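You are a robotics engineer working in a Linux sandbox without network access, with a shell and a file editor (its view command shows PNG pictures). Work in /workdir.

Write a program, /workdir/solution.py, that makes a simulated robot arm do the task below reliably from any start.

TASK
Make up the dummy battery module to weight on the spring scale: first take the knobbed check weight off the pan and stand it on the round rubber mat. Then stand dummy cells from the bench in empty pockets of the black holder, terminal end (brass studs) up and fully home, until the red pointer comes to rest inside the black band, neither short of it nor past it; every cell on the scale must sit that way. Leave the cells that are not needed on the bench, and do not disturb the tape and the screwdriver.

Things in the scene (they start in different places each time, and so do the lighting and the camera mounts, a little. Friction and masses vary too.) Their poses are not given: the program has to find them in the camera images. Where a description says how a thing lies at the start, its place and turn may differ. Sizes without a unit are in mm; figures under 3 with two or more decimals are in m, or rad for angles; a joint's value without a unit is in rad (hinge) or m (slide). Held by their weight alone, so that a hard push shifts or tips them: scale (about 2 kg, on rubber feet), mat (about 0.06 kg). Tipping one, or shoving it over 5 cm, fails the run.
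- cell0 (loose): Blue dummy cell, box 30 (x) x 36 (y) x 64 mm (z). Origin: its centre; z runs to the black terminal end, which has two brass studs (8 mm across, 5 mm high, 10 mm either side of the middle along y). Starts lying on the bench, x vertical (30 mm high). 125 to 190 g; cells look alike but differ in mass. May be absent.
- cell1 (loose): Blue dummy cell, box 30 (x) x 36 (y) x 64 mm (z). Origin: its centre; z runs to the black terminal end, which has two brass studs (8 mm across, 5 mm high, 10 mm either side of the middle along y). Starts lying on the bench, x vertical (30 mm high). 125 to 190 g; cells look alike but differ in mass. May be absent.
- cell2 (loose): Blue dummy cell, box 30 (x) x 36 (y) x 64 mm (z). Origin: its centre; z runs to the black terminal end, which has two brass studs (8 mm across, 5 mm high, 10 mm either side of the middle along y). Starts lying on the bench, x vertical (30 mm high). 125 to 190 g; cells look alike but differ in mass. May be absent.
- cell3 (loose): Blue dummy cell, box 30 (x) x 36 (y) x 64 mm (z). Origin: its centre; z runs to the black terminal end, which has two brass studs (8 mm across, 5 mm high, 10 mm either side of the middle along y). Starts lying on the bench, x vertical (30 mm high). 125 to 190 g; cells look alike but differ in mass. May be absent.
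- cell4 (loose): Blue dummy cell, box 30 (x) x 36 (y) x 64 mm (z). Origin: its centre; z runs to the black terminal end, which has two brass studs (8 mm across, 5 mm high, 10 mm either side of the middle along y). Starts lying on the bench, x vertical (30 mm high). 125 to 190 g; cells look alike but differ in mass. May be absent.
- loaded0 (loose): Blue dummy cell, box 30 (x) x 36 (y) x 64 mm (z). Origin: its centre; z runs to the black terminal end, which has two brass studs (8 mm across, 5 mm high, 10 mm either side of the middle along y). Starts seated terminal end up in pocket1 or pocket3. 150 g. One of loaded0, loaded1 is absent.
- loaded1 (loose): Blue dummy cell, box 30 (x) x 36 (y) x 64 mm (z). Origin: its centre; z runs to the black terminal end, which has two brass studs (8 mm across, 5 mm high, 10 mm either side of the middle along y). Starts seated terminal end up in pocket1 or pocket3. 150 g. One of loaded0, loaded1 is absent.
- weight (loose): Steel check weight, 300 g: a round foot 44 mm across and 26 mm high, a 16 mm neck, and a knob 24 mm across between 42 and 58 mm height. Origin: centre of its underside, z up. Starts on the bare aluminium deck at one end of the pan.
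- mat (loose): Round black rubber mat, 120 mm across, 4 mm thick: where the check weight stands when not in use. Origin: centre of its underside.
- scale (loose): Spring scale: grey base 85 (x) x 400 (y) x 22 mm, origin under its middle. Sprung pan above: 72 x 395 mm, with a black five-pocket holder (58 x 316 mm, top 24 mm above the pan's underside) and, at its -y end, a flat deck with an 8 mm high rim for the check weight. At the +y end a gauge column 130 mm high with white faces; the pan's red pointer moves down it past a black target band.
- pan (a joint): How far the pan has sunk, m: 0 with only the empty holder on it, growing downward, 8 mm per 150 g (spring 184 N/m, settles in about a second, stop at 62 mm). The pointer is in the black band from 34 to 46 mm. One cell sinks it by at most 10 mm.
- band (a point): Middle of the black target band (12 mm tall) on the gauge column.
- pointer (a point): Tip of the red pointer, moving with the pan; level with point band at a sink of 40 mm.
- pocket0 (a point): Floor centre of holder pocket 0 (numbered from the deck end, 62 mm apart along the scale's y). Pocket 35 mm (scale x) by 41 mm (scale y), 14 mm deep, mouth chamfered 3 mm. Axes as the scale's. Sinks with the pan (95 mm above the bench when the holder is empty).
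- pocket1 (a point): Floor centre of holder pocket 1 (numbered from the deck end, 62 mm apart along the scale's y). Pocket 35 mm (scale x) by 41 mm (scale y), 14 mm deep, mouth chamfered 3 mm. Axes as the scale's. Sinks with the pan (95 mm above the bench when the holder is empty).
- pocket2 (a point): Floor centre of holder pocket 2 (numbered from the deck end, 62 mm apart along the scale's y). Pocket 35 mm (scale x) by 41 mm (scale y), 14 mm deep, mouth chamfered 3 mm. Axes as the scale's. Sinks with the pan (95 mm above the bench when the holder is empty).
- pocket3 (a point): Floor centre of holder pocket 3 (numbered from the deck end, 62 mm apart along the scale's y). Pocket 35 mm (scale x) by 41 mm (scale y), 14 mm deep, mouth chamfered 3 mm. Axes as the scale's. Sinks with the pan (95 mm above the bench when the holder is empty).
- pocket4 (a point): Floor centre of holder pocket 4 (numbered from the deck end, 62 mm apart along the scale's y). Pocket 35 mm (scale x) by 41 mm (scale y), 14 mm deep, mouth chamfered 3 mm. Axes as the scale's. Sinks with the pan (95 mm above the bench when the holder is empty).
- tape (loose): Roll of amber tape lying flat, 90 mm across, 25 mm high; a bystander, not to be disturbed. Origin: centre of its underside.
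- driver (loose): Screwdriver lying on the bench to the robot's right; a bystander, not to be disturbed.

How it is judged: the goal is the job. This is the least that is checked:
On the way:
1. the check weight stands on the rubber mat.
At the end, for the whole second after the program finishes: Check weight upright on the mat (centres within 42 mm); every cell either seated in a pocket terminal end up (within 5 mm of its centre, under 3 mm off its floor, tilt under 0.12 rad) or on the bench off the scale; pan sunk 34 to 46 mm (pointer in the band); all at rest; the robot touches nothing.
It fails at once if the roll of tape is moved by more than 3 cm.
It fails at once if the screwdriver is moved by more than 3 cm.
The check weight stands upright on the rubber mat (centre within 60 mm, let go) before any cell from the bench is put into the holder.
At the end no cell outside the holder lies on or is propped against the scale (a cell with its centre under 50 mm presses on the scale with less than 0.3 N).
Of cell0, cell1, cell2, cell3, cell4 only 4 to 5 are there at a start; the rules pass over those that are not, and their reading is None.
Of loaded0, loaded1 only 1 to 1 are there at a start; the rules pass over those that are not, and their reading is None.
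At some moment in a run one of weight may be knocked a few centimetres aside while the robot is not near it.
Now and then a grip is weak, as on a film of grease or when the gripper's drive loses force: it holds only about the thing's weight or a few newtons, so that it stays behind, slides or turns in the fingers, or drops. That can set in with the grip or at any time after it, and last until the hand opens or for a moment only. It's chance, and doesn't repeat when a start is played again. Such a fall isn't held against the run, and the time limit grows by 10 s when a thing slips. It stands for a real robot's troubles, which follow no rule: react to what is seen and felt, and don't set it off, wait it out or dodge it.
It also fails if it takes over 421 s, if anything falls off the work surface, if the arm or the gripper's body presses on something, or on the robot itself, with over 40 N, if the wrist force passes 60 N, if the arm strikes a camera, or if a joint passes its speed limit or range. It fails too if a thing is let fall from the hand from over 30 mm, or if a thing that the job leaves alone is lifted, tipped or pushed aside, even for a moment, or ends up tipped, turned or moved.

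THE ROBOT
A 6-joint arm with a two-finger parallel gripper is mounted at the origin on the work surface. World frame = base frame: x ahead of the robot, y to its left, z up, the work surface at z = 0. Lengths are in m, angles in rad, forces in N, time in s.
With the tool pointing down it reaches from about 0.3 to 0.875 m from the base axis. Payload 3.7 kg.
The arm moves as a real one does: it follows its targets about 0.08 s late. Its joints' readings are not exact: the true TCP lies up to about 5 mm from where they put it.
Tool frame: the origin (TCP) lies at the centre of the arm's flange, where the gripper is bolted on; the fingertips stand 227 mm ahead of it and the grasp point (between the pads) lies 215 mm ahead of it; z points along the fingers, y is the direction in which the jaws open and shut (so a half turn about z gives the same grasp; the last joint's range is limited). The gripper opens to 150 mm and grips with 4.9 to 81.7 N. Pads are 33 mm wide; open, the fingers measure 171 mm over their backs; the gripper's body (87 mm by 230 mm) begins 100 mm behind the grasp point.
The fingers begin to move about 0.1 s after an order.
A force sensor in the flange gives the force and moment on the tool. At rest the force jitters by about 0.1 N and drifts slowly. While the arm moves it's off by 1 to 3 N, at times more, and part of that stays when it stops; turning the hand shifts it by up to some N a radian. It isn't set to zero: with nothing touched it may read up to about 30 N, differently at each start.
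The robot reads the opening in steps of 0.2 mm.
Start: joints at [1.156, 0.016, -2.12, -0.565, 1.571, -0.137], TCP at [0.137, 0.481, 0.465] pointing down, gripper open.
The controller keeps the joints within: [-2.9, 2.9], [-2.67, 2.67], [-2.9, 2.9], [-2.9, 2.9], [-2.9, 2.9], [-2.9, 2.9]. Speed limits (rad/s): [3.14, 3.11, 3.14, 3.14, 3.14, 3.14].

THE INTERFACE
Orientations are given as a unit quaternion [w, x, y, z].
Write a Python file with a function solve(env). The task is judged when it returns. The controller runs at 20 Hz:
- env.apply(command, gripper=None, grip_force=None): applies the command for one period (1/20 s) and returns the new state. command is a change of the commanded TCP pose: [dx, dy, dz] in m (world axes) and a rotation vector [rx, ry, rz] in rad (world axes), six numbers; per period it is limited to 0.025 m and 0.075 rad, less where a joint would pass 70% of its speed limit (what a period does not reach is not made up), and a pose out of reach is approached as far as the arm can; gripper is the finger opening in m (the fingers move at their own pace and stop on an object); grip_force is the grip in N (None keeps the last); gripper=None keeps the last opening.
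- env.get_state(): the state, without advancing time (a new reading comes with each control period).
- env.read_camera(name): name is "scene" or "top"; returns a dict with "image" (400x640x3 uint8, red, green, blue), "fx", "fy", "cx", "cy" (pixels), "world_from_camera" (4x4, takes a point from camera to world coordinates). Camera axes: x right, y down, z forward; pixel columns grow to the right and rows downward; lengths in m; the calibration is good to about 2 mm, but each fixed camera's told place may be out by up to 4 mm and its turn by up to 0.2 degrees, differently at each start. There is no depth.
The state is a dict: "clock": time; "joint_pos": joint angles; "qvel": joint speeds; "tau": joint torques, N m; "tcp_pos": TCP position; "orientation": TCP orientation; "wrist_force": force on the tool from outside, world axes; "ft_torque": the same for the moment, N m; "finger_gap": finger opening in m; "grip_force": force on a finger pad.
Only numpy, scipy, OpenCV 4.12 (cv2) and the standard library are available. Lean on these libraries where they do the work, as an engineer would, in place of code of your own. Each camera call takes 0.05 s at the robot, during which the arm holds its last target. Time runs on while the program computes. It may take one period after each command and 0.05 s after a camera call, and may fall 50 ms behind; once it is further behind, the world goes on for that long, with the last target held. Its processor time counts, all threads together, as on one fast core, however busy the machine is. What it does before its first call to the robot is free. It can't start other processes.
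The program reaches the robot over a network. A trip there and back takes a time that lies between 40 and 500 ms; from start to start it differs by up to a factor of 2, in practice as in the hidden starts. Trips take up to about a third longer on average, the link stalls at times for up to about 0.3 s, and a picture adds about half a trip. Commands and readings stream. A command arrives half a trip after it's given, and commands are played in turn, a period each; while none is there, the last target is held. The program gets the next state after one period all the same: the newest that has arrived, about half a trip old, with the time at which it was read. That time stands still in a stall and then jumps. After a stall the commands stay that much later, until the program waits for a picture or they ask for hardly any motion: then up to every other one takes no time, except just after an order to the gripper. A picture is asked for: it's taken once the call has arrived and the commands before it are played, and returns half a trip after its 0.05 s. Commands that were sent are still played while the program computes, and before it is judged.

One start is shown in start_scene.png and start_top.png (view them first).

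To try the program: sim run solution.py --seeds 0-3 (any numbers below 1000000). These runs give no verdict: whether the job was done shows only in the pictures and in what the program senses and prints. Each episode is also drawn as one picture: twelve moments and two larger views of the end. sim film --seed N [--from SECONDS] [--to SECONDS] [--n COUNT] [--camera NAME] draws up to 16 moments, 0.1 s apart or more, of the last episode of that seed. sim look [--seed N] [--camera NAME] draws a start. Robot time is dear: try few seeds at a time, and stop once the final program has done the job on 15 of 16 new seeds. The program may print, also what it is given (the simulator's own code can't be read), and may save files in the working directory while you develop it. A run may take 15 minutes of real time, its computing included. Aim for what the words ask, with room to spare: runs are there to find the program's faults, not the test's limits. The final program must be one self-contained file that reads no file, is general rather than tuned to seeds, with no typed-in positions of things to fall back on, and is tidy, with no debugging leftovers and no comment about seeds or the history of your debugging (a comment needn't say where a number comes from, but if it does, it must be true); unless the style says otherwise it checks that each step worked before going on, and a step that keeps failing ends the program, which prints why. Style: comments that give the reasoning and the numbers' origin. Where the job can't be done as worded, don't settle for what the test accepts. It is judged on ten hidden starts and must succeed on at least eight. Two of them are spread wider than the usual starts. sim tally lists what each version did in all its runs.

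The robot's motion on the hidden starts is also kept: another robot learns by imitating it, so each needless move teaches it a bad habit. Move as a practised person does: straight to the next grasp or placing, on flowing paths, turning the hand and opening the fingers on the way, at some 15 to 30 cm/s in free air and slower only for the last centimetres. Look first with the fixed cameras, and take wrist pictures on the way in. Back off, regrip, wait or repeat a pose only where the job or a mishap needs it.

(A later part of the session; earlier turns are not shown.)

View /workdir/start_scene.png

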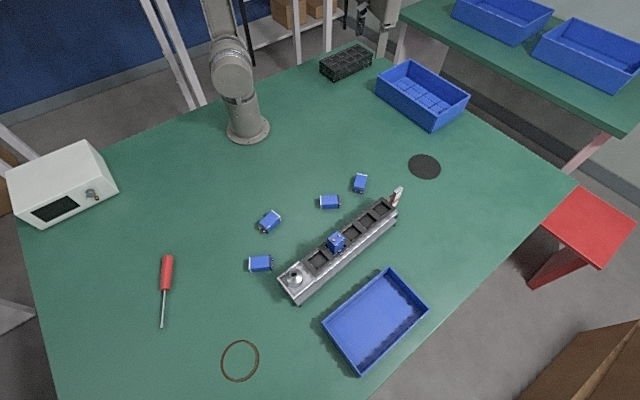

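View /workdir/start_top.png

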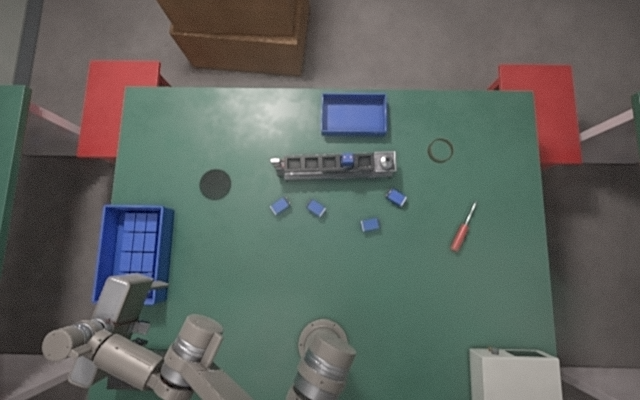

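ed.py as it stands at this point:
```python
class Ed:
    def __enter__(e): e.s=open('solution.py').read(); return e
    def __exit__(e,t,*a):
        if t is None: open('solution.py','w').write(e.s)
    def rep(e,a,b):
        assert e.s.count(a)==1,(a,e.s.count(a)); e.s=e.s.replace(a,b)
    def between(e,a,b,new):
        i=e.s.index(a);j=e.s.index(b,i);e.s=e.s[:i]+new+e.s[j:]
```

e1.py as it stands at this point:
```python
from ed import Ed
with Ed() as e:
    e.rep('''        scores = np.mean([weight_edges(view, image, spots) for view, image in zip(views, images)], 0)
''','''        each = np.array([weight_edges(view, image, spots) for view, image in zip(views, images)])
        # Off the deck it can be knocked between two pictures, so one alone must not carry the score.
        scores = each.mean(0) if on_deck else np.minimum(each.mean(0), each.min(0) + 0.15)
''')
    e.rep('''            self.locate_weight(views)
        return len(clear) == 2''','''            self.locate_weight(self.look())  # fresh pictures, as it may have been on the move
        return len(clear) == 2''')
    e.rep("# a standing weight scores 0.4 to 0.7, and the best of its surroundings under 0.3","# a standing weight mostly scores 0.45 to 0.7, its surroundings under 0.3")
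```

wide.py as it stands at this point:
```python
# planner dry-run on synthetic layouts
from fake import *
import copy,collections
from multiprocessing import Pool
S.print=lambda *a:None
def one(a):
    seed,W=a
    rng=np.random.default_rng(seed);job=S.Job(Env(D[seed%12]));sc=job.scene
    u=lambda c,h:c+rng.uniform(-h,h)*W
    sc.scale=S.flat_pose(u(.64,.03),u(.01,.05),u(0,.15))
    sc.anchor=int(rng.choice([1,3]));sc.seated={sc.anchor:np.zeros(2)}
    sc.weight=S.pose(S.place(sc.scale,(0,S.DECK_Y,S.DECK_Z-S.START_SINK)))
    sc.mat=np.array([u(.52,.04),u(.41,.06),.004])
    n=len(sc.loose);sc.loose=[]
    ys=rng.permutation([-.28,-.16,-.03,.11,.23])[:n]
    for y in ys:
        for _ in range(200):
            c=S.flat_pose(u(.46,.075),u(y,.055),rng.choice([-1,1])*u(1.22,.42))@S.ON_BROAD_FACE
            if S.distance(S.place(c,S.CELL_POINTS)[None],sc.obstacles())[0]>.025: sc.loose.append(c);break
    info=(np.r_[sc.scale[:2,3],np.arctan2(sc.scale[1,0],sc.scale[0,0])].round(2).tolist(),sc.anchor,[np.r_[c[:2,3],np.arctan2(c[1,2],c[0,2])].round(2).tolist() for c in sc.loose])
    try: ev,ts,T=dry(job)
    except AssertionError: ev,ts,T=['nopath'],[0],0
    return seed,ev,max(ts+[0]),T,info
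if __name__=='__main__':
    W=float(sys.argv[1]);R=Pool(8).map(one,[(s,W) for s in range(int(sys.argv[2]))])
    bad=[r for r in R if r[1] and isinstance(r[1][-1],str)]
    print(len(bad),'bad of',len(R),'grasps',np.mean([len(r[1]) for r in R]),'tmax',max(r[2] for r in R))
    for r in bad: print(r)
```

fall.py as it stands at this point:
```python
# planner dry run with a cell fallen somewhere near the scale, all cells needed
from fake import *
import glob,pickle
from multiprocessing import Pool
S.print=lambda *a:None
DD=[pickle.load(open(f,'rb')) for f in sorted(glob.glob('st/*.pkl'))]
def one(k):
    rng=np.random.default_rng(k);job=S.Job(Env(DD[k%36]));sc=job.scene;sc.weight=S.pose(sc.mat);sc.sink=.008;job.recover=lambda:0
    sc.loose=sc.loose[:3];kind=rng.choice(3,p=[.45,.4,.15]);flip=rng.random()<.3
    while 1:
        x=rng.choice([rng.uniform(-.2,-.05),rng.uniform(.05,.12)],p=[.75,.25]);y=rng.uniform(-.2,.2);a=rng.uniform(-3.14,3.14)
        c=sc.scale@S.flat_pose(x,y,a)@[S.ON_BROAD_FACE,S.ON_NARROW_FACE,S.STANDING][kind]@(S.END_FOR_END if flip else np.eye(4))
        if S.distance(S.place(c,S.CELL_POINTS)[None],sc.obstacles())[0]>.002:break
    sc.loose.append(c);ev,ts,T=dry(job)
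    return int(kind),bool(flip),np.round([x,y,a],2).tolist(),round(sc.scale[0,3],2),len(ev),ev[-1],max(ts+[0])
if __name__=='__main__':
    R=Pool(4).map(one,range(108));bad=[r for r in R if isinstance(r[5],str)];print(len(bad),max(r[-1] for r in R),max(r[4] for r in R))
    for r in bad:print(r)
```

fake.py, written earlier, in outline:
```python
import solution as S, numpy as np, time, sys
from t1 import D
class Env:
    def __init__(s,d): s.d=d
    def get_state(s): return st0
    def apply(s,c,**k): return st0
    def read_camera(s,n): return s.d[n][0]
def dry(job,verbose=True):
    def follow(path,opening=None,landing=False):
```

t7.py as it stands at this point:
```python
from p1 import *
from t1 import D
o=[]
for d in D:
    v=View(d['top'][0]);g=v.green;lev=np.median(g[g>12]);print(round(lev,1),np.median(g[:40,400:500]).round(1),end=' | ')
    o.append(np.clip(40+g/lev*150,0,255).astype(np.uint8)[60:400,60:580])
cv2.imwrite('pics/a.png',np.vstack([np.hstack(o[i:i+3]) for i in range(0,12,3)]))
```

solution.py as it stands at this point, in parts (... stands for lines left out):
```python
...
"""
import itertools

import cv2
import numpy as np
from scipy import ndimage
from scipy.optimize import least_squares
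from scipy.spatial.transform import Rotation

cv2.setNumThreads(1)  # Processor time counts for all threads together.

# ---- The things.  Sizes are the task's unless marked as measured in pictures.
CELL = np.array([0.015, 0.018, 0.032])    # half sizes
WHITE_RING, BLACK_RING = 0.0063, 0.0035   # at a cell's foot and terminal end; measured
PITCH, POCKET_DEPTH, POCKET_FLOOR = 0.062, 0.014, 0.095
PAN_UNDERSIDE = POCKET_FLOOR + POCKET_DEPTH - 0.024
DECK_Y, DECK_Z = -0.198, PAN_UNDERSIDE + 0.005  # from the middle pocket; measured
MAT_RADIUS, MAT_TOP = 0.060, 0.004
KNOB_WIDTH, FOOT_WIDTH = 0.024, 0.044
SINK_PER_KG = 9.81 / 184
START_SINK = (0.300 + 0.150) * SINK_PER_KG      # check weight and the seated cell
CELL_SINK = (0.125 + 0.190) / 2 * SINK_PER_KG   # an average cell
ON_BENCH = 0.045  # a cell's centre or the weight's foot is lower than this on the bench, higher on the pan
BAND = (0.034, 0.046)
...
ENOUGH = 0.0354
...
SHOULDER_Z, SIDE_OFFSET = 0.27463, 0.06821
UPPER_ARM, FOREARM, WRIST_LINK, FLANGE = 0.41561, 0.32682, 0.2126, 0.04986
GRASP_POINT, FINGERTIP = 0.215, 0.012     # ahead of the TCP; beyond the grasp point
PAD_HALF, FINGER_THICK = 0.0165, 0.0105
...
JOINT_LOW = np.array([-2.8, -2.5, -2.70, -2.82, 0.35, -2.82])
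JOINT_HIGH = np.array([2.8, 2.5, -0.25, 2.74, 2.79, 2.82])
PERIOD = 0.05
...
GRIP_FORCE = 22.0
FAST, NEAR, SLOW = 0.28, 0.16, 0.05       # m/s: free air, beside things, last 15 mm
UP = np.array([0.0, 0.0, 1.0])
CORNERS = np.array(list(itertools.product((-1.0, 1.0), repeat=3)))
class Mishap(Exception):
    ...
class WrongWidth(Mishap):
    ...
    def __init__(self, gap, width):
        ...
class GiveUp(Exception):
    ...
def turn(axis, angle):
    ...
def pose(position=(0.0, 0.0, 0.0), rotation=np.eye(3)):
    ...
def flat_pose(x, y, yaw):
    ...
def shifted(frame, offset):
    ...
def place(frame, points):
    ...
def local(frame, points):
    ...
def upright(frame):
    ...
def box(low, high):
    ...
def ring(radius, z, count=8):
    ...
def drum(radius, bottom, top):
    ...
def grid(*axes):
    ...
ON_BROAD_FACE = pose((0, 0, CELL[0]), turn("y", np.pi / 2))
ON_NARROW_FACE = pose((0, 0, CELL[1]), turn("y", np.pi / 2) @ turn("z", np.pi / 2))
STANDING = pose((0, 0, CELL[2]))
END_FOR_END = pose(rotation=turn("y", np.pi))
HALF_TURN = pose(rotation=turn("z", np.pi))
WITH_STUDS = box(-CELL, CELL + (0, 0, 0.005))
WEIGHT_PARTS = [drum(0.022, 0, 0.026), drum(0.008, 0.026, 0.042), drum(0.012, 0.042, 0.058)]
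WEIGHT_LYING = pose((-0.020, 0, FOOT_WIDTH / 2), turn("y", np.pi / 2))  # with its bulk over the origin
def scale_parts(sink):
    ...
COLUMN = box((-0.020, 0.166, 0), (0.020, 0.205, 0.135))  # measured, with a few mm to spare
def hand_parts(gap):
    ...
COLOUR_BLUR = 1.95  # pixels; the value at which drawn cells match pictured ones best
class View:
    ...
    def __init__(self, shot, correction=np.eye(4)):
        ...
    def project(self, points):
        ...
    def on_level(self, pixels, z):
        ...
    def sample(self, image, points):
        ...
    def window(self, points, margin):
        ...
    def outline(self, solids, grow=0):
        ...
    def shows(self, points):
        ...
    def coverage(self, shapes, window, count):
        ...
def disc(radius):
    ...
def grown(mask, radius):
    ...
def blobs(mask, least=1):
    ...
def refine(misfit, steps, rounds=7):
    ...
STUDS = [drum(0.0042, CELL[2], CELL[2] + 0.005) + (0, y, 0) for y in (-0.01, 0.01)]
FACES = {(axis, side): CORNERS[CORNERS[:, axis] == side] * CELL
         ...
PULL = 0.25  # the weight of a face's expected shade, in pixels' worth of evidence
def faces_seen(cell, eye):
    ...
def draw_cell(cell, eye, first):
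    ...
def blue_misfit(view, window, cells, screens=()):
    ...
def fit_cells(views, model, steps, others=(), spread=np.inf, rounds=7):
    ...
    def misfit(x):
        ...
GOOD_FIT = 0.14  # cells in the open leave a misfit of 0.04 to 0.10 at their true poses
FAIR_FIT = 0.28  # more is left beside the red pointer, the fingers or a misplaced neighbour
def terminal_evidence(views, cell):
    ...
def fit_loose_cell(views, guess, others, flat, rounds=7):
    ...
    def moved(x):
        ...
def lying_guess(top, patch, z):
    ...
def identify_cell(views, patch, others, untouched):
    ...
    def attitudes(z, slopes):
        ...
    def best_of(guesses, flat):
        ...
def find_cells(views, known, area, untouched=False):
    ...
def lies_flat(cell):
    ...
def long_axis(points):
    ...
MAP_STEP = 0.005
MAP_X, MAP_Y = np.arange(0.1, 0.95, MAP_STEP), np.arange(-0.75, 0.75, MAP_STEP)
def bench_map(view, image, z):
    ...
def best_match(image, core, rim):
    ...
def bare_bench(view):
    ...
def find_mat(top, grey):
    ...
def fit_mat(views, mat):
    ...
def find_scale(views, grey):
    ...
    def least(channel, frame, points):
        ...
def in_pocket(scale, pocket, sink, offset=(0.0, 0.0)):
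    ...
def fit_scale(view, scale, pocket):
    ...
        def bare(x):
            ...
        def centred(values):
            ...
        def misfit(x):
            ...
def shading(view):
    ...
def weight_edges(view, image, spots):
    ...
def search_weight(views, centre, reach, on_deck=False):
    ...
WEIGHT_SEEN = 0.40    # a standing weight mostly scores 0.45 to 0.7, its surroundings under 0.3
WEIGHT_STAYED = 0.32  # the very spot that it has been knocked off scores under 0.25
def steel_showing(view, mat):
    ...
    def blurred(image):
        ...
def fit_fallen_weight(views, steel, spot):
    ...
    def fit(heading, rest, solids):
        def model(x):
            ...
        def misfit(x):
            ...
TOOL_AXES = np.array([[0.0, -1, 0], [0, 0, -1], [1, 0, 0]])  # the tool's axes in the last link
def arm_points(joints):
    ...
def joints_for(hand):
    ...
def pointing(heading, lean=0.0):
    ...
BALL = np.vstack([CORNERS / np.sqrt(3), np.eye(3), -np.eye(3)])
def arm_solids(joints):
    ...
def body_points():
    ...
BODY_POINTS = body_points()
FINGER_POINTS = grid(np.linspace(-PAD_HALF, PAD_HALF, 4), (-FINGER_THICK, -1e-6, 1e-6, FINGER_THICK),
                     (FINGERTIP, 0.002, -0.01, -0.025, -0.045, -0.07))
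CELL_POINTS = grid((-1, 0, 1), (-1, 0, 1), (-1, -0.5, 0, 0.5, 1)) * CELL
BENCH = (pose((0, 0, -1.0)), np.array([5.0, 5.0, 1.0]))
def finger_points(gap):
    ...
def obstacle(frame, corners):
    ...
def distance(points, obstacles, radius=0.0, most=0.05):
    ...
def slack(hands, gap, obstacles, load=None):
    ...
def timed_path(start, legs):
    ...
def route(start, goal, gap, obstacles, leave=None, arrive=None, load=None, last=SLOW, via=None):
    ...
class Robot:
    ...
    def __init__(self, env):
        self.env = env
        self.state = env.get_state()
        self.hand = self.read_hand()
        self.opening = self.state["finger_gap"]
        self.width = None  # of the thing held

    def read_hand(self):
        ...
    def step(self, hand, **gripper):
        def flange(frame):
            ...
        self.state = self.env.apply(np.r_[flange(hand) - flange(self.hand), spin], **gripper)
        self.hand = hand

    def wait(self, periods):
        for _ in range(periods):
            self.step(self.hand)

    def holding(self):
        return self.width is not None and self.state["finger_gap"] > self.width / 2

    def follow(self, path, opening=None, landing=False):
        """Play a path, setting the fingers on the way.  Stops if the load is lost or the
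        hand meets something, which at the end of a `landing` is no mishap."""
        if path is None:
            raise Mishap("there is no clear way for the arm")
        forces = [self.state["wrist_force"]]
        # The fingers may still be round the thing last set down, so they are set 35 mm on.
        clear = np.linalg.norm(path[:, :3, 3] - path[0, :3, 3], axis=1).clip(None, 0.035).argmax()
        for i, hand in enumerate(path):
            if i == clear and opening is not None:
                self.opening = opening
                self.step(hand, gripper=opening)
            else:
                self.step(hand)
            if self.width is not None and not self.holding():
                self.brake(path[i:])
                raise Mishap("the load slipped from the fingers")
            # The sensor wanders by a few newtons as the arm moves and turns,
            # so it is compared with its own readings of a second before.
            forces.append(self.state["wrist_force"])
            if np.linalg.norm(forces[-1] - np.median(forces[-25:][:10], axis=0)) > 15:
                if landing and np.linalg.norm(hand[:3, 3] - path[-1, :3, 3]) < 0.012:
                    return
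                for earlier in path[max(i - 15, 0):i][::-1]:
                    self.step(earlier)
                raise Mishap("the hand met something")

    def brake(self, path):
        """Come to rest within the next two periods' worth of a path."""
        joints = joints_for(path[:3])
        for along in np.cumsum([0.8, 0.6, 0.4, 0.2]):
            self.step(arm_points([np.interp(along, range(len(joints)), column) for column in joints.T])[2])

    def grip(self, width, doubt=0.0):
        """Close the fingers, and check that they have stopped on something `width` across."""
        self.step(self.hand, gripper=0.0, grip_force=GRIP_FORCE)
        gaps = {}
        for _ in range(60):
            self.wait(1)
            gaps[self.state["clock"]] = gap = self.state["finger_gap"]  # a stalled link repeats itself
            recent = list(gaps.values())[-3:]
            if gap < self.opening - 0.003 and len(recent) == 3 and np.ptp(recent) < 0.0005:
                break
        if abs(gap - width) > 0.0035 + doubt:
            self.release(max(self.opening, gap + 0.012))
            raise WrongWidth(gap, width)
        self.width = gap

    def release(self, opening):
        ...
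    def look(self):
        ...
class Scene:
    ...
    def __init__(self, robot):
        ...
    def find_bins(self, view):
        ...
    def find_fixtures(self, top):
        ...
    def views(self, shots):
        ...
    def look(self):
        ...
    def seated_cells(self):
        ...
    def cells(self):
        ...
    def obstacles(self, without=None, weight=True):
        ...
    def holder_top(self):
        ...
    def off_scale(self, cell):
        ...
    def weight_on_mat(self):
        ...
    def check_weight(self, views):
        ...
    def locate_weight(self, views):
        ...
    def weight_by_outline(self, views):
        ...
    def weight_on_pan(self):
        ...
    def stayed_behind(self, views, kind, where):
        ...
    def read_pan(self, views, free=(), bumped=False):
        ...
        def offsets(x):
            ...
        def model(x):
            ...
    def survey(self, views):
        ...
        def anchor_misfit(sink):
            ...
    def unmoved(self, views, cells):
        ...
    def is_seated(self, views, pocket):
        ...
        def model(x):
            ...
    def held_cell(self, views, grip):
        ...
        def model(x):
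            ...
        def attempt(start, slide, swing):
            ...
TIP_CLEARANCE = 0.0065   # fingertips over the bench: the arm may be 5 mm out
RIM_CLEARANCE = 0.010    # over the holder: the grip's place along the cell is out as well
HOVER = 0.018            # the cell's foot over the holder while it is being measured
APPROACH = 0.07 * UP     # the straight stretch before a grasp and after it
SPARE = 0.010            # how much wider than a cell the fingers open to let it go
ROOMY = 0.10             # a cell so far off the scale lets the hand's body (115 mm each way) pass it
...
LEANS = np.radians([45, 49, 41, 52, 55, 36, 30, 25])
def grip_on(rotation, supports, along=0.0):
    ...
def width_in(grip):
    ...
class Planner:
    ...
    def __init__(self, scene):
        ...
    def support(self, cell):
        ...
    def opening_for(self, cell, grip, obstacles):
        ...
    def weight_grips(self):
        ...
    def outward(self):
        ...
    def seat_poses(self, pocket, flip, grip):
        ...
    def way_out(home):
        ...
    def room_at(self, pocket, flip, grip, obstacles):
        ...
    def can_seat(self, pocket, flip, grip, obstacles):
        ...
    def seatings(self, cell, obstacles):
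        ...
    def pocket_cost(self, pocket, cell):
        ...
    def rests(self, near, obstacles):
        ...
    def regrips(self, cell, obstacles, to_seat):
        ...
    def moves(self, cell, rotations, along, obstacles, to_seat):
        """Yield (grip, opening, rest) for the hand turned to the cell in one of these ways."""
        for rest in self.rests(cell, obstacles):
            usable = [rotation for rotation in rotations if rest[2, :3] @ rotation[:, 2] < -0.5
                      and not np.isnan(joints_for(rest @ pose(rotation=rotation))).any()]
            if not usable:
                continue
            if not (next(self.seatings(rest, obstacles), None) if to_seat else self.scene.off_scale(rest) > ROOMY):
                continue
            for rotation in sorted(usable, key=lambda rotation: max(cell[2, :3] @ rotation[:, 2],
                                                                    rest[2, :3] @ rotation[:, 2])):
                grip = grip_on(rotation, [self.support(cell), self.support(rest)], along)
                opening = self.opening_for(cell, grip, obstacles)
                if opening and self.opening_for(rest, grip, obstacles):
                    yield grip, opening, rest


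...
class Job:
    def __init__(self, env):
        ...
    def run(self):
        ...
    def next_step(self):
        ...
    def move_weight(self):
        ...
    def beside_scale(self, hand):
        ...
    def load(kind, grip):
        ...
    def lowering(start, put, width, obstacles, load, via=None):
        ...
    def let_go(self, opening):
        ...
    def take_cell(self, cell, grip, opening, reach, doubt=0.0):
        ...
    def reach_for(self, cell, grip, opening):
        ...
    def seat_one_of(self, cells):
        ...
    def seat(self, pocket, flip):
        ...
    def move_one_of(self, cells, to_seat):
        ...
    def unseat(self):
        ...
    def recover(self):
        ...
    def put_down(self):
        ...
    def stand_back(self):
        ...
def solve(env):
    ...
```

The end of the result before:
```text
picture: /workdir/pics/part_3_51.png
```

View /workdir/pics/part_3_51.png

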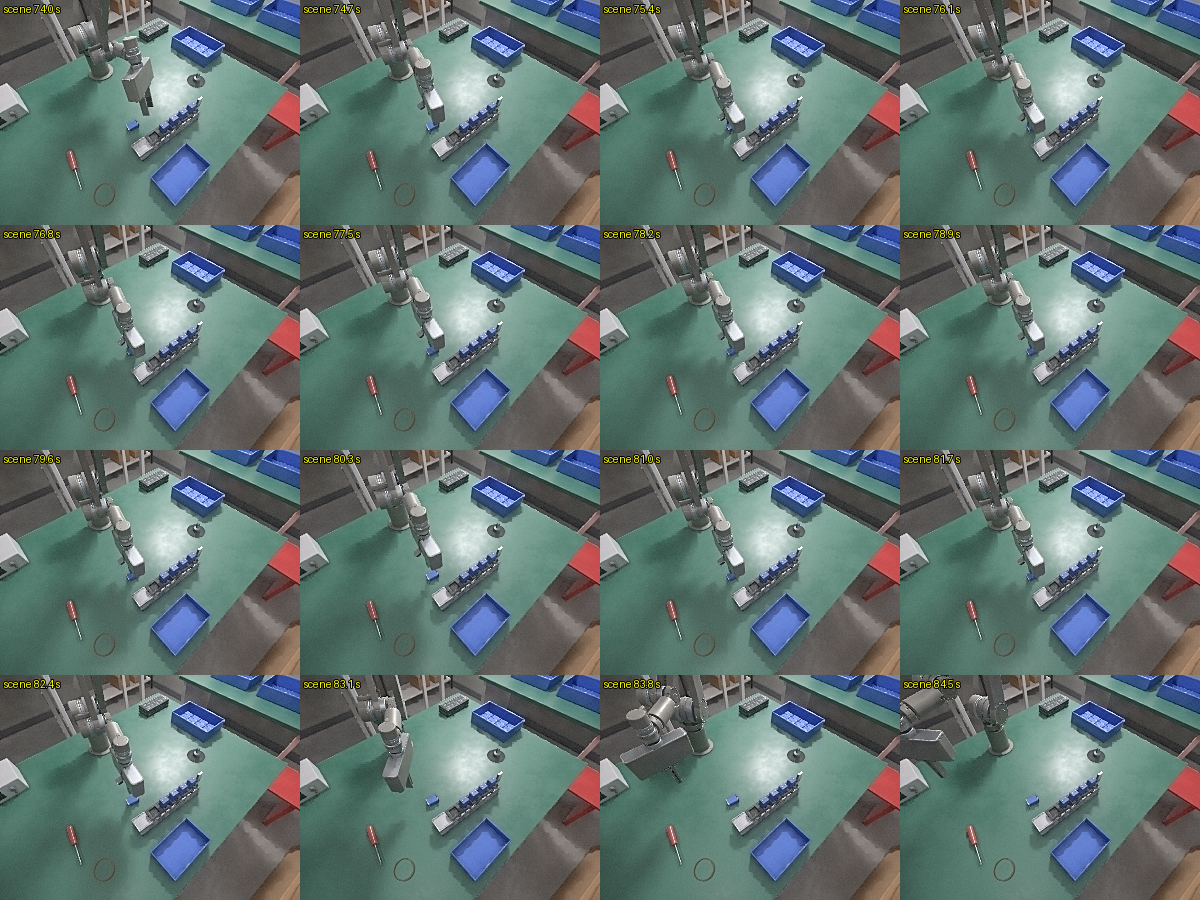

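```bash
cd /workdir && cat > e1.py <<'E'
from ed import Ed
with Ed() as e:
    e.between('''            if self.width is not None and not self.holding():
                self.brake''','''    def grip(self''','''            if self.width is not None and not self.holding():
                self.halt(path, i, back=path[-1 - len(path) // 8, 2, 3] < hand[2, 3] < 0.1)
                raise Mishap("the load slipped from the fingers")
            # The sensor wanders by a few newtons as the arm moves and turns, so it is
            # compared with its own readings of a second before.  A change back towards
            # the reading of the free hand means that a contact has ended.
            forces.append(self.state["wrist_force"] - self.untouched)
            before = np.median(forces[-25:][:10], axis=0)
            if np.linalg.norm(forces[-1] - before) > 15 and np.linalg.norm(forces[-1]) > np.linalg.norm(before):
                if landing and np.linalg.norm(hand[:3, 3] - path[-1, :3, 3]) < 0.012:
                    return
                self.halt(path, i, back=True)
                raise Mishap("the hand met something")

    def halt(self, path, at, back):
        """Come to rest within two periods' worth of the path, or go `back` over as much
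        of it as may have been played since the trouble began: 0.75 s on a slow link."""
        joints = joints_for(path)
        for along in -np.arange(1, min(at, 15) + 1) if back else np.cumsum([0.8, 0.6, 0.4, 0.2]):
            self.step(arm_points([np.interp(at + along, range(len(path)), column) for column in joints.T])[2])

''')
    e.rep('''                self.halt(path, i, back=path[-1 - len(path) // 8, 2, 3] < hand[2, 3] < 0.1)
''','''                # On the way down, the fingers would land on what they have lost.
                self.halt(path, i, back=landing and hand[2, 3] < path[max(i - 1, 0), 2, 3] - 0.002)
''')
    e.rep('''        forces = [self.state["wrist_force"]]
''','''        forces = [self.state["wrist_force"] - self.untouched]
''')
    e.rep('''        self.width = None  # of the thing held
''','''        self.width = None  # of the thing held
        self.untouched = np.array(self.state["wrist_force"])
''')
    e.rep('''                if opening and self.opening_for(rest, grip, obstacles):
''','''                # Should the cell stay behind, the shut fingers must not come down on it.
                clear = distance(place(rest @ grip, finger_points(0))[None], [obstacle(cell, WITH_STUDS)])[0] > 0.005
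                if clear and opening and self.opening_for(rest, grip, obstacles):
''')
    e.rep('''                clear = distance(place(rest @ grip, finger_points(0))[None], [obstacle(cell, WITH_STUDS)])[0] > 0.005
''','''                shut = place(rest @ grip, finger_points(0))
                clear = distance(shut[None], [obstacle(cell, WITH_STUDS)])[0] > 0.005
''')
    e.rep("self.state[\"finger_gap\"] > self.width / 2","self.state[\"finger_gap\"] > self.width - 0.009")
    e.rep('''    def holding(self):
''','''    def holding(self):
        """The gap narrows by 8 mm if the weight's knob slides up to the neck; more, and the load is gone."""
''')
    e.rep('''"""The gap narrows by 8 mm if the weight's knob slides up to the neck; more, and the load is gone."""''',
          '''"""A cell that rolls in the fingers narrows the gap by 6 mm; more, and the load is gone."""''')
E
python3 e1.py; sed -n '/^class Robot/,/    def grip/p' solution.py; python3 t34.py | grep "^     " | awk '{n+=gsub(/\(/,"(");t+=$NF} END{print n/NR,t/NR}'; python3 t34.py | grep -c "'"; python3 wide.py 1.6 96; python3 fall.py | head -1
```

```text
class Robot:
    """Streams poses to the controller and keeps track of the one last commanded."""

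    def __init__(self, env):
        self.env = env
        self.state = env.get_state()
        self.hand = self.read_hand()
        self.opening = self.state["finger_gap"]
        self.width = None  # of the thing held
        self.untouched = np.array(self.state["wrist_force"])

    def read_hand(self):
        return arm_points(self.state["joint_pos"])[2]

    def step(self, hand, **gripper):
        def flange(frame):
            return frame[:3, 3] - GRASP_POINT * frame[:3, 2]

        spin = Rotation.from_matrix(hand[:3, :3] @ self.hand[:3, :3].T).as_rotvec()
        self.state = self.env.apply(np.r_[flange(hand) - flange(self.hand), spin], **gripper)
        self.hand = hand

    def wait(self, periods):
        for _ in range(periods):
            self.step(self.hand)

    def holding(self):
        """A cell that rolls in the fingers narrows the gap by 6 mm; more, and the load is gone."""
        return self.width is not None and self.state["finger_gap"] > self.width - 0.009

    def follow(self, path, opening=None, landing=False):
        """Play a path, setting the fingers on the way.  Stops if the load is lost or the
        hand meets something, which at the end of a `landing` is no mishap."""
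        if path is None:
            raise Mishap("there is no clear way for the arm")
        forces = [self.state["wrist_force"] - self.untouched]
        # The fingers may still be round the thing last set down, so they are set 35 mm on.
        clear = np.linalg.norm(path[:, :3, 3] - path[0, :3, 3], axis=1).clip(None, 0.035).argmax()
        for i, hand in enumerate(path):
            if i == clear and opening is not None:
                self.opening = opening
                self.step(hand, gripper=opening)
            else:
                self.step(hand)
            if self.width is not None and not self.holding():
                # On the way down, the fingers would land on what they have lost.
                self.halt(path, i, back=landing and hand[2, 3] < path[max(i - 1, 0), 2, 3] - 0.002)
                raise Mishap("the load slipped from the fingers")
            # The sensor wanders by a few newtons as the arm moves and turns, so it is
            # compared with its own readings of a second before.  A change back towards
            # the reading of the free hand means that a contact has ended.
            forces.append(self.state["wrist_force"] - self.untouched)
            before = np.median(forces[-25:][:10], axis=0)
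            if np.linalg.norm(forces[-1] - before) > 15 and np.linalg.norm(forces[-1]) > np.linalg.norm(before):
                if landing and np.linalg.norm(hand[:3, 3] - path[-1, :3, 3]) < 0.012:
                    return
                self.halt(path, i, back=True)
                raise Mishap("the hand met something")

    def halt(self, path, at, back):
        """Come to rest within two periods' worth of the path, or go `back` over as much
        of it as may have been played since the trouble began: 0.75 s on a slow link."""
        joints = joints_for(path)
        for along in -np.arange(1, min(at, 15) + 1) if back else np.cumsum([0.8, 0.6, 0.4, 0.2]):
            self.step(arm_points([np.interp(at + along, range(len(path)), column) for column in joints.T])[2])

    def grip(self, width, doubt=0.0):
5.5 47.7944
0
0 bad of 96 grasps 4.635416666666667 tmax 0.71
7 3.02 9
```

```bash
cd /workdir && cat > e1.py <<'E'
from ed import Ed
with Ed() as e:
    e.between('''        joints = joints_for(path)
        for along''','''    def grip(self''','''        ticks = np.arange(len(path))
        turned = Slerp(ticks, Rotation.from_matrix(path[:, :3, :3]))
        onward = -np.arange(1, 16) if back else np.cumsum([0.8, 0.6, 0.4, 0.2])
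        for tick in np.clip(at + onward, 0, ticks[-1]):
            position = [np.interp(tick, ticks, column) for column in path[:, :3, 3].T]
            self.step(pose(position, turned(tick).as_matrix()))

''')
    e.rep("import Rotation\n","import Rotation, Slerp\n")
E
python3 e1.py; python3 - <<'E'
from fake import *
job=S.Job(Env(D[0]));r=job.robot;p=S.timed_path(r.hand,[(S.shifted(r.hand,(.2,-.2,-.1))@S.pose(rotation=S.turn('z',.5)),.2)])
for at,b in((0,True),(20,True),(20,False),(len(p)-1,False)):
    r.hand=p[at];r.halt(p,at,b);print(at,b,np.linalg.norm(p[:,:3,3]-r.hand[:3,3],axis=1).argmin())
E
sim run solution.py --seeds 60-63
```

```text
0 True 0
20 True 5
20 False 22
38 False 38
seed 60: ran (82.44 s, 1.97 s of it while the program computed)
  peaks (forces smoothed over 0.04 s; joint_speed as a share of its limit): {'wrist_N': 7.42, 'joint_speed': 0.48}
  printed:
    Pocket 0 filled; the pan has sunk 15.2 mm.
    Moving a cell to a clearer place on the bench.
    Pocket 1 filled; the pan has sunk 23.5 mm.
    Moving a cell to a clearer place on the bench.
    Pocket 4 filled; the pan has sunk 31.6 mm.
    Moving a cell to a clearer place on the bench.
    Pocket 2 filled; the pan has sunk 40.4 mm.
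    Done: the check weight is on the mat, and 5 cells sink the pan 40.4 mm (band: 34 to 46 mm).
seed 61: ran (96.39 s, 2.17 s of it while the program computed)
  peaks (forces smoothed over 0.04 s; joint_speed as a share of its limit): {'wrist_N': 7.69, 'joint_speed': 0.48}
  printed:
    Pocket 0 filled; the pan has sunk 16.1 mm.
    Moving a cell to a clearer place on the bench.
    Pocket 4 filled; the pan has sunk 22.6 mm.
    Moving a cell to a clearer place on the bench.
    Pocket 3 filled; the pan has sunk 32.6 mm.
    Moving a cell to a clearer place on the bench.
    Pocket 2 filled; the pan has sunk 39.7 mm.
    Done: the check weight is on the mat, and 5 cells sink the pan 39.7 mm (band: 34 to 46 mm).
seed 62: ran (70.1 s, 1.46 s of it while the program computed)
  peaks (forces smoothed over 0.04 s; joint_speed as a share of its limit): {'wrist_N': 6.81, 'joint_speed': 0.48}
  printed:
    Pocket 4 filled; the pan has sunk 15.5 mm.
    Pocket 0 filled; the pan has sunk 23.4 mm.
    Pocket 3 filled; the pan has sunk 30.0 mm.
    Moving a cell to a clearer place on the bench.
    Pocket 2 filled; the pan has sunk 39.2 mm.
    Done: the check weight is on the mat, and 5 cells sink the pan 39.2 mm (band: 34 to 46 mm).
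seed 63: ran (79.65 s, 2.1 s of it while the program computed)
  peaks (forces smoothed over 0.04 s; joint_speed as a share of its limit): {'wrist_N': 7.82, 'joint_speed': 0.48}
  printed:
    Pocket 3 filled; the pan has sunk 17.1 mm.
    Pocket 4 filled; the pan has sunk 23.7 mm.
    Moving a cell to a clearer place on the bench.
    Pocket 2 filled; the pan has sunk 31.0 mm.
    Moving a cell to a clearer place on the bench.
    Pocket 0 filled; the pan has sunk 40.6 mm.
    Done: the check weight is on the mat, and 5 cells sink the pan 40.6 mm (band: 34 to 46 mm).
seed 60 drawn, picture: /workdir/pics/film_117_60.png
seed 61 drawn, picture: /workdir/pics/film_117_61.png
seed 62 drawn, picture: /workdir/pics/film_117_62.png
seed 63 drawn, picture: /workdir/pics/film_117_63.png
4 run
```

```bash
cd /workdir && cat > ends.py <<'E'
import sys,glob,os,cv2,numpy as np
T=[]
for s in sys.argv[1:]:
    im=cv2.imread(max(glob.glob(f'pics/film_*_{s}.png'),key=os.path.getmtime))
    a=cv2.resize(im[800:990,130:470],None,fx=2.4,fy=2.4,interpolation=cv2.INTER_CUBIC);b=cv2.resize(im[825:1015,790:1090],None,fx=2.4,fy=2.4,interpolation=cv2.INTER_CUBIC)
    t=np.hstack([a,b]);cv2.putText(t,s,(5,25),0,.9,(0,255,255),2);T.append(t)
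cv2.imwrite('pics/a.png',np.vstack(T))
E
python3 ends.py 60 61 62 63
```

View /workdir/pics/a.png

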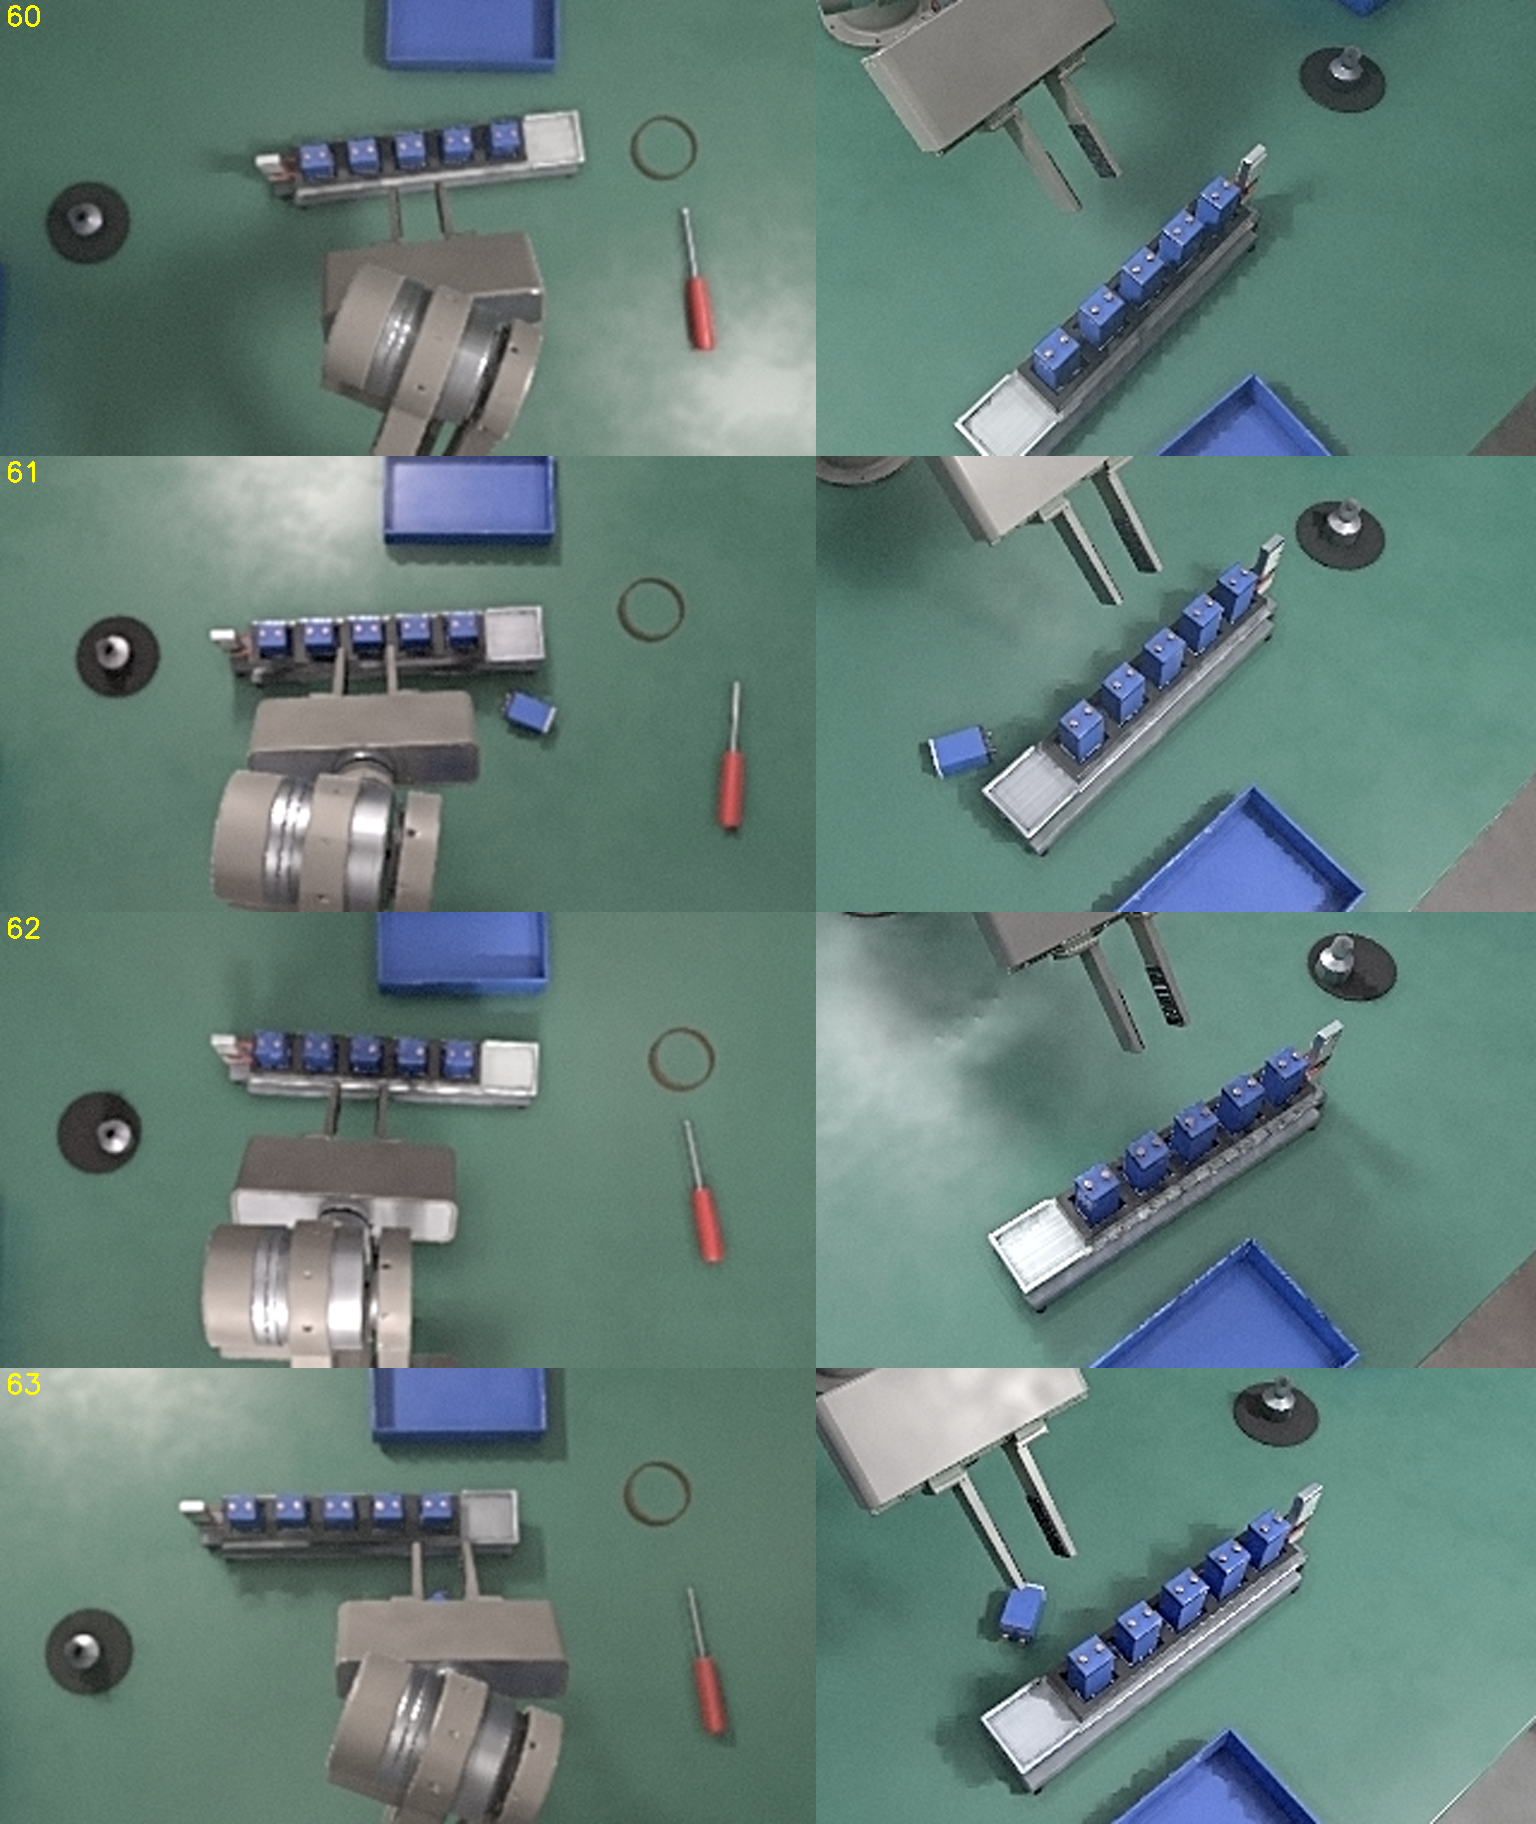

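```bash
cd /workdir && md5sum solution.py; sim run solution.py --seeds 64-67 | grep -v drawn; python3 ends.py 64 65 66 67
```

View /workdir/pics/a.png

```text
921addc22d483f8910c4e99e8e2e012d  solution.py
seed 64: ran (64.24 s, 2.35 s of it while the program computed)
  peaks (forces smoothed over 0.04 s; joint_speed as a share of its limit): {'wrist_N': 7.36, 'joint_speed': 0.48}
  printed:
    Pocket 4 filled; the pan has sunk 17.5 mm.
    Pocket 3 filled; the pan has sunk 26.0 mm.
    Mishap: the load slipped from the fingers.
    Pocket 0 filled; the pan has sunk 35.5 mm.
    Done: the check weight is on the mat, and 4 cells sink the pan 35.5 mm (band: 34 to 46 mm).
seed 65: ran (70.06 s, 1.95 s of it while the program computed)
  peaks (forces smoothed over 0.04 s; joint_speed as a share of its limit): {'wrist_N': 7.59, 'joint_speed': 0.48}
  printed:
    Pocket 3 filled; the pan has sunk 16.9 mm.
    Pocket 4 filled; the pan has sunk 23.8 mm.
    Pocket 0 filled; the pan has sunk 31.3 mm.
    Pocket 2 filled; the pan has sunk 40.5 mm.
    Done: the check weight is on the mat, and 5 cells sink the pan 40.5 mm (band: 34 to 46 mm).
seed 66: ran (82.78 s, 2.82 s of it while the program computed)
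  peaks (forces smoothed over 0.04 s; joint_speed as a share of its limit): {'wrist_N': 8.56, 'joint_speed': 0.48}
  printed:
    Pocket 0 filled; the pan has sunk 16.7 mm.
    Pocket 2 filled; the pan has sunk 24.0 mm.
    Moving a cell to a clearer place on the bench.
    Pocket 3 filled; the pan has sunk 31.7 mm.
    Moving a cell to a clearer place on the bench.
    Pocket 4 filled; the pan has sunk 40.9 mm.
    Done: the check weight is on the mat, and 5 cells sink the pan 40.9 mm (band: 34 to 46 mm).
seed 67: ran (86.5 s, 3.65 s of it while the program computed)
  peaks (forces smoothed over 0.04 s; joint_speed as a share of its limit): {'wrist_N': 40.81, 'joint_speed': 0.48}
  printed:
    Pocket 0 filled; the pan has sunk 14.2 mm.
    Pocket 4 filled; the pan has sunk 21.6 mm.
    Moving a cell to a clearer place on the bench.
    Mishap: the load slipped from the fingers.
    Pocket 3 filled; the pan has sunk 28.9 mm.
    Moving a cell to a clearer place on the bench.
    Pocket 2 filled; the pan has sunk 35.7 mm.
    Done: the check weight is on the mat, and 5 cells sink the pan 35.7 mm (band: 34 to 46 mm).
4 run
```

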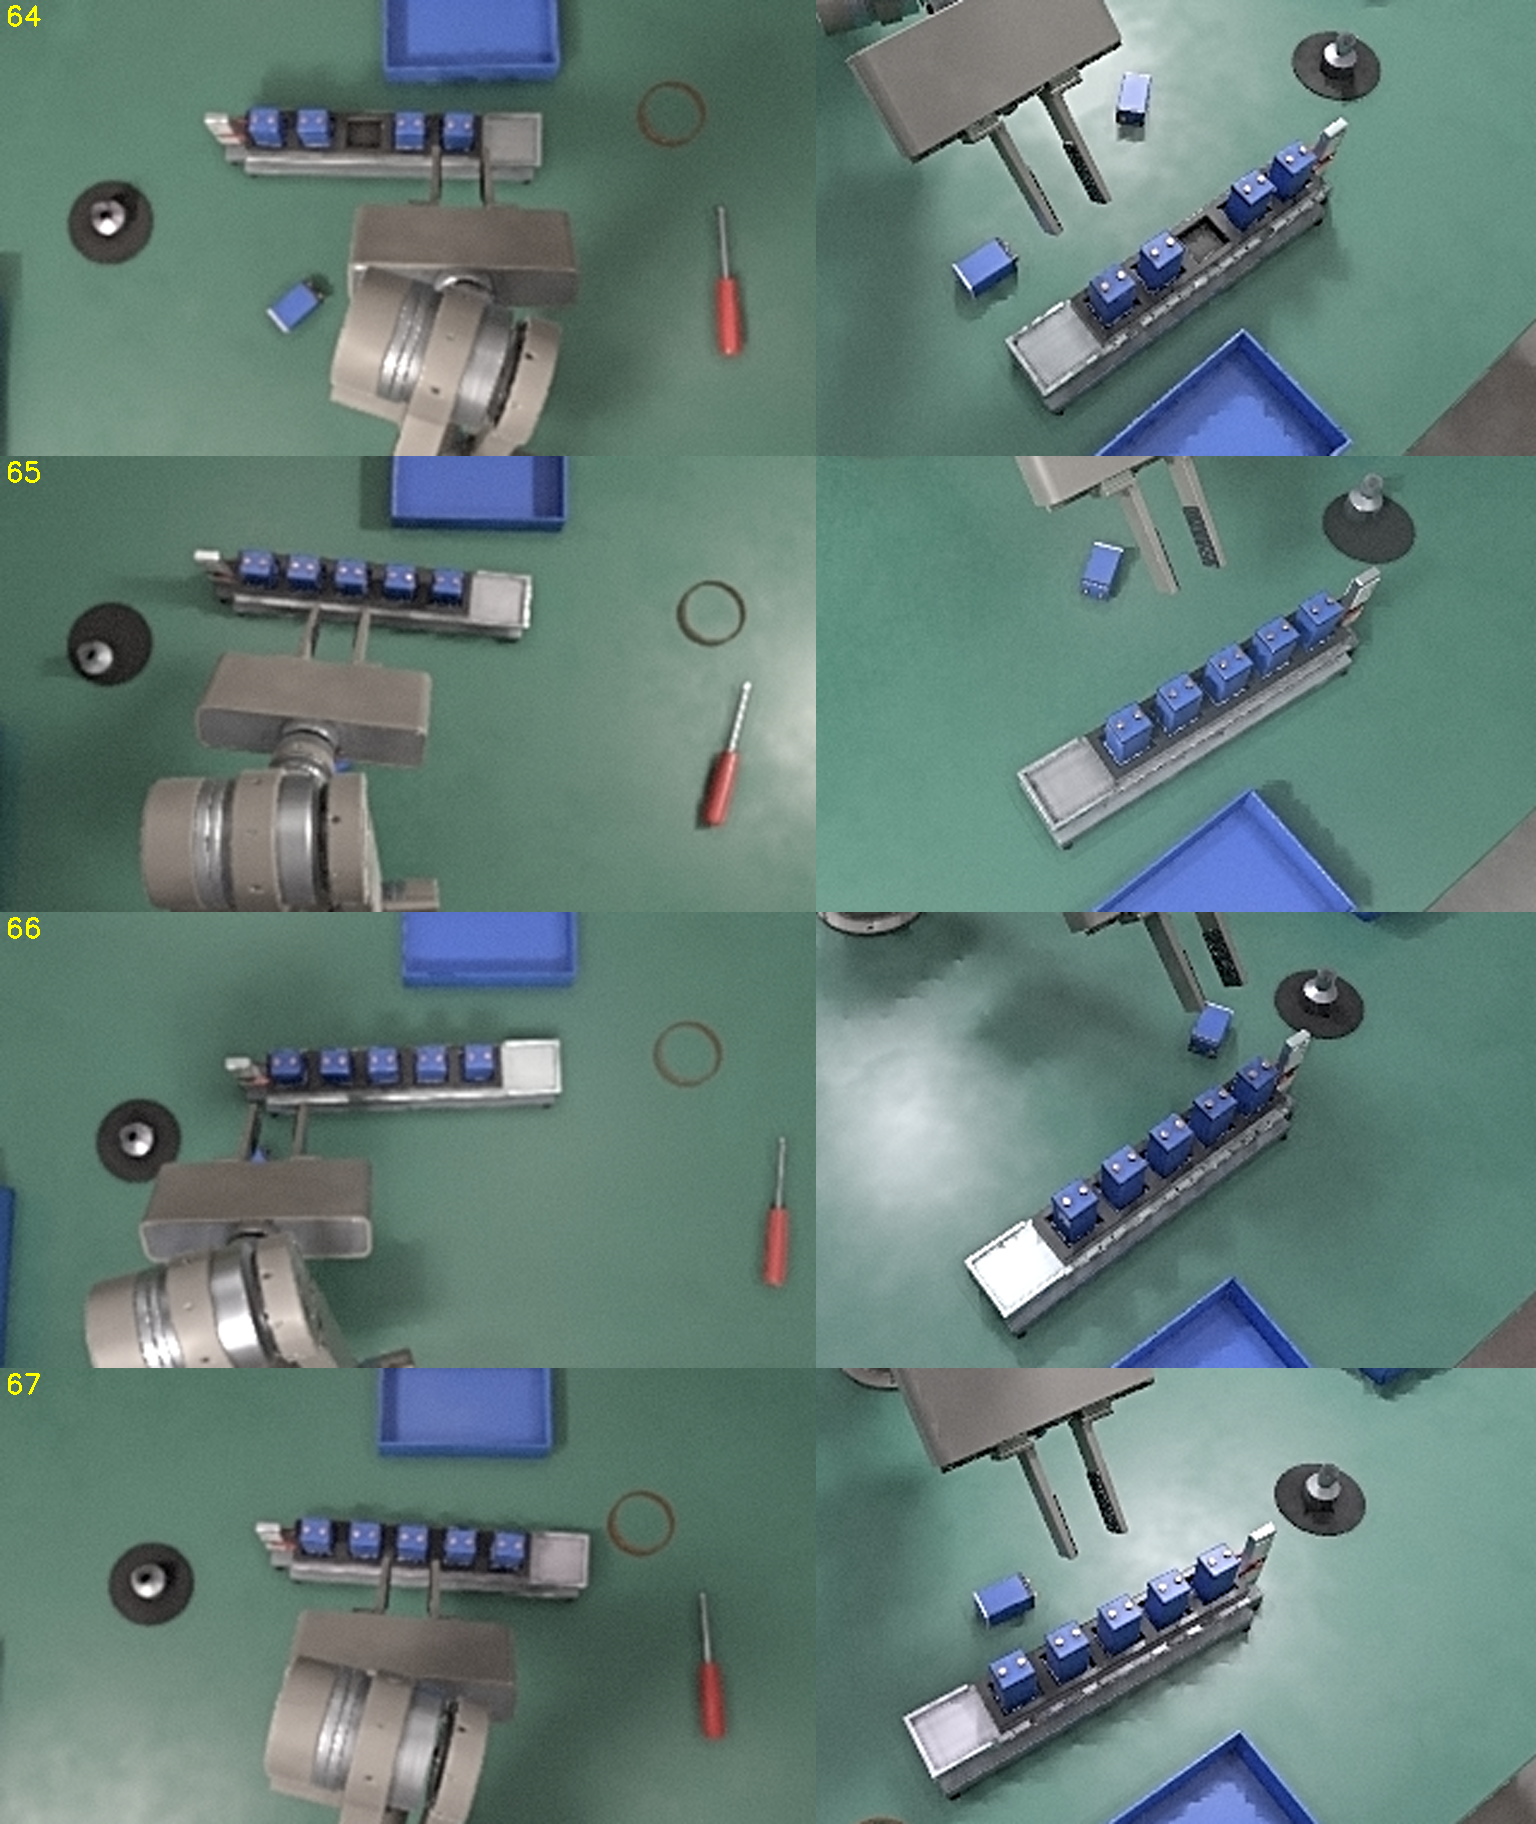

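```bash
cd /workdir && sim film --seed 67 --from 36 --to 56 --n 16; sim film --seed 67 --from 66 --to 82 --n 16
```

View /workdir/pics/part_4_67.png

```text
picture: /workdir/pics/part_4_67.png
picture: /workdir/pics/part_5_67.png
```

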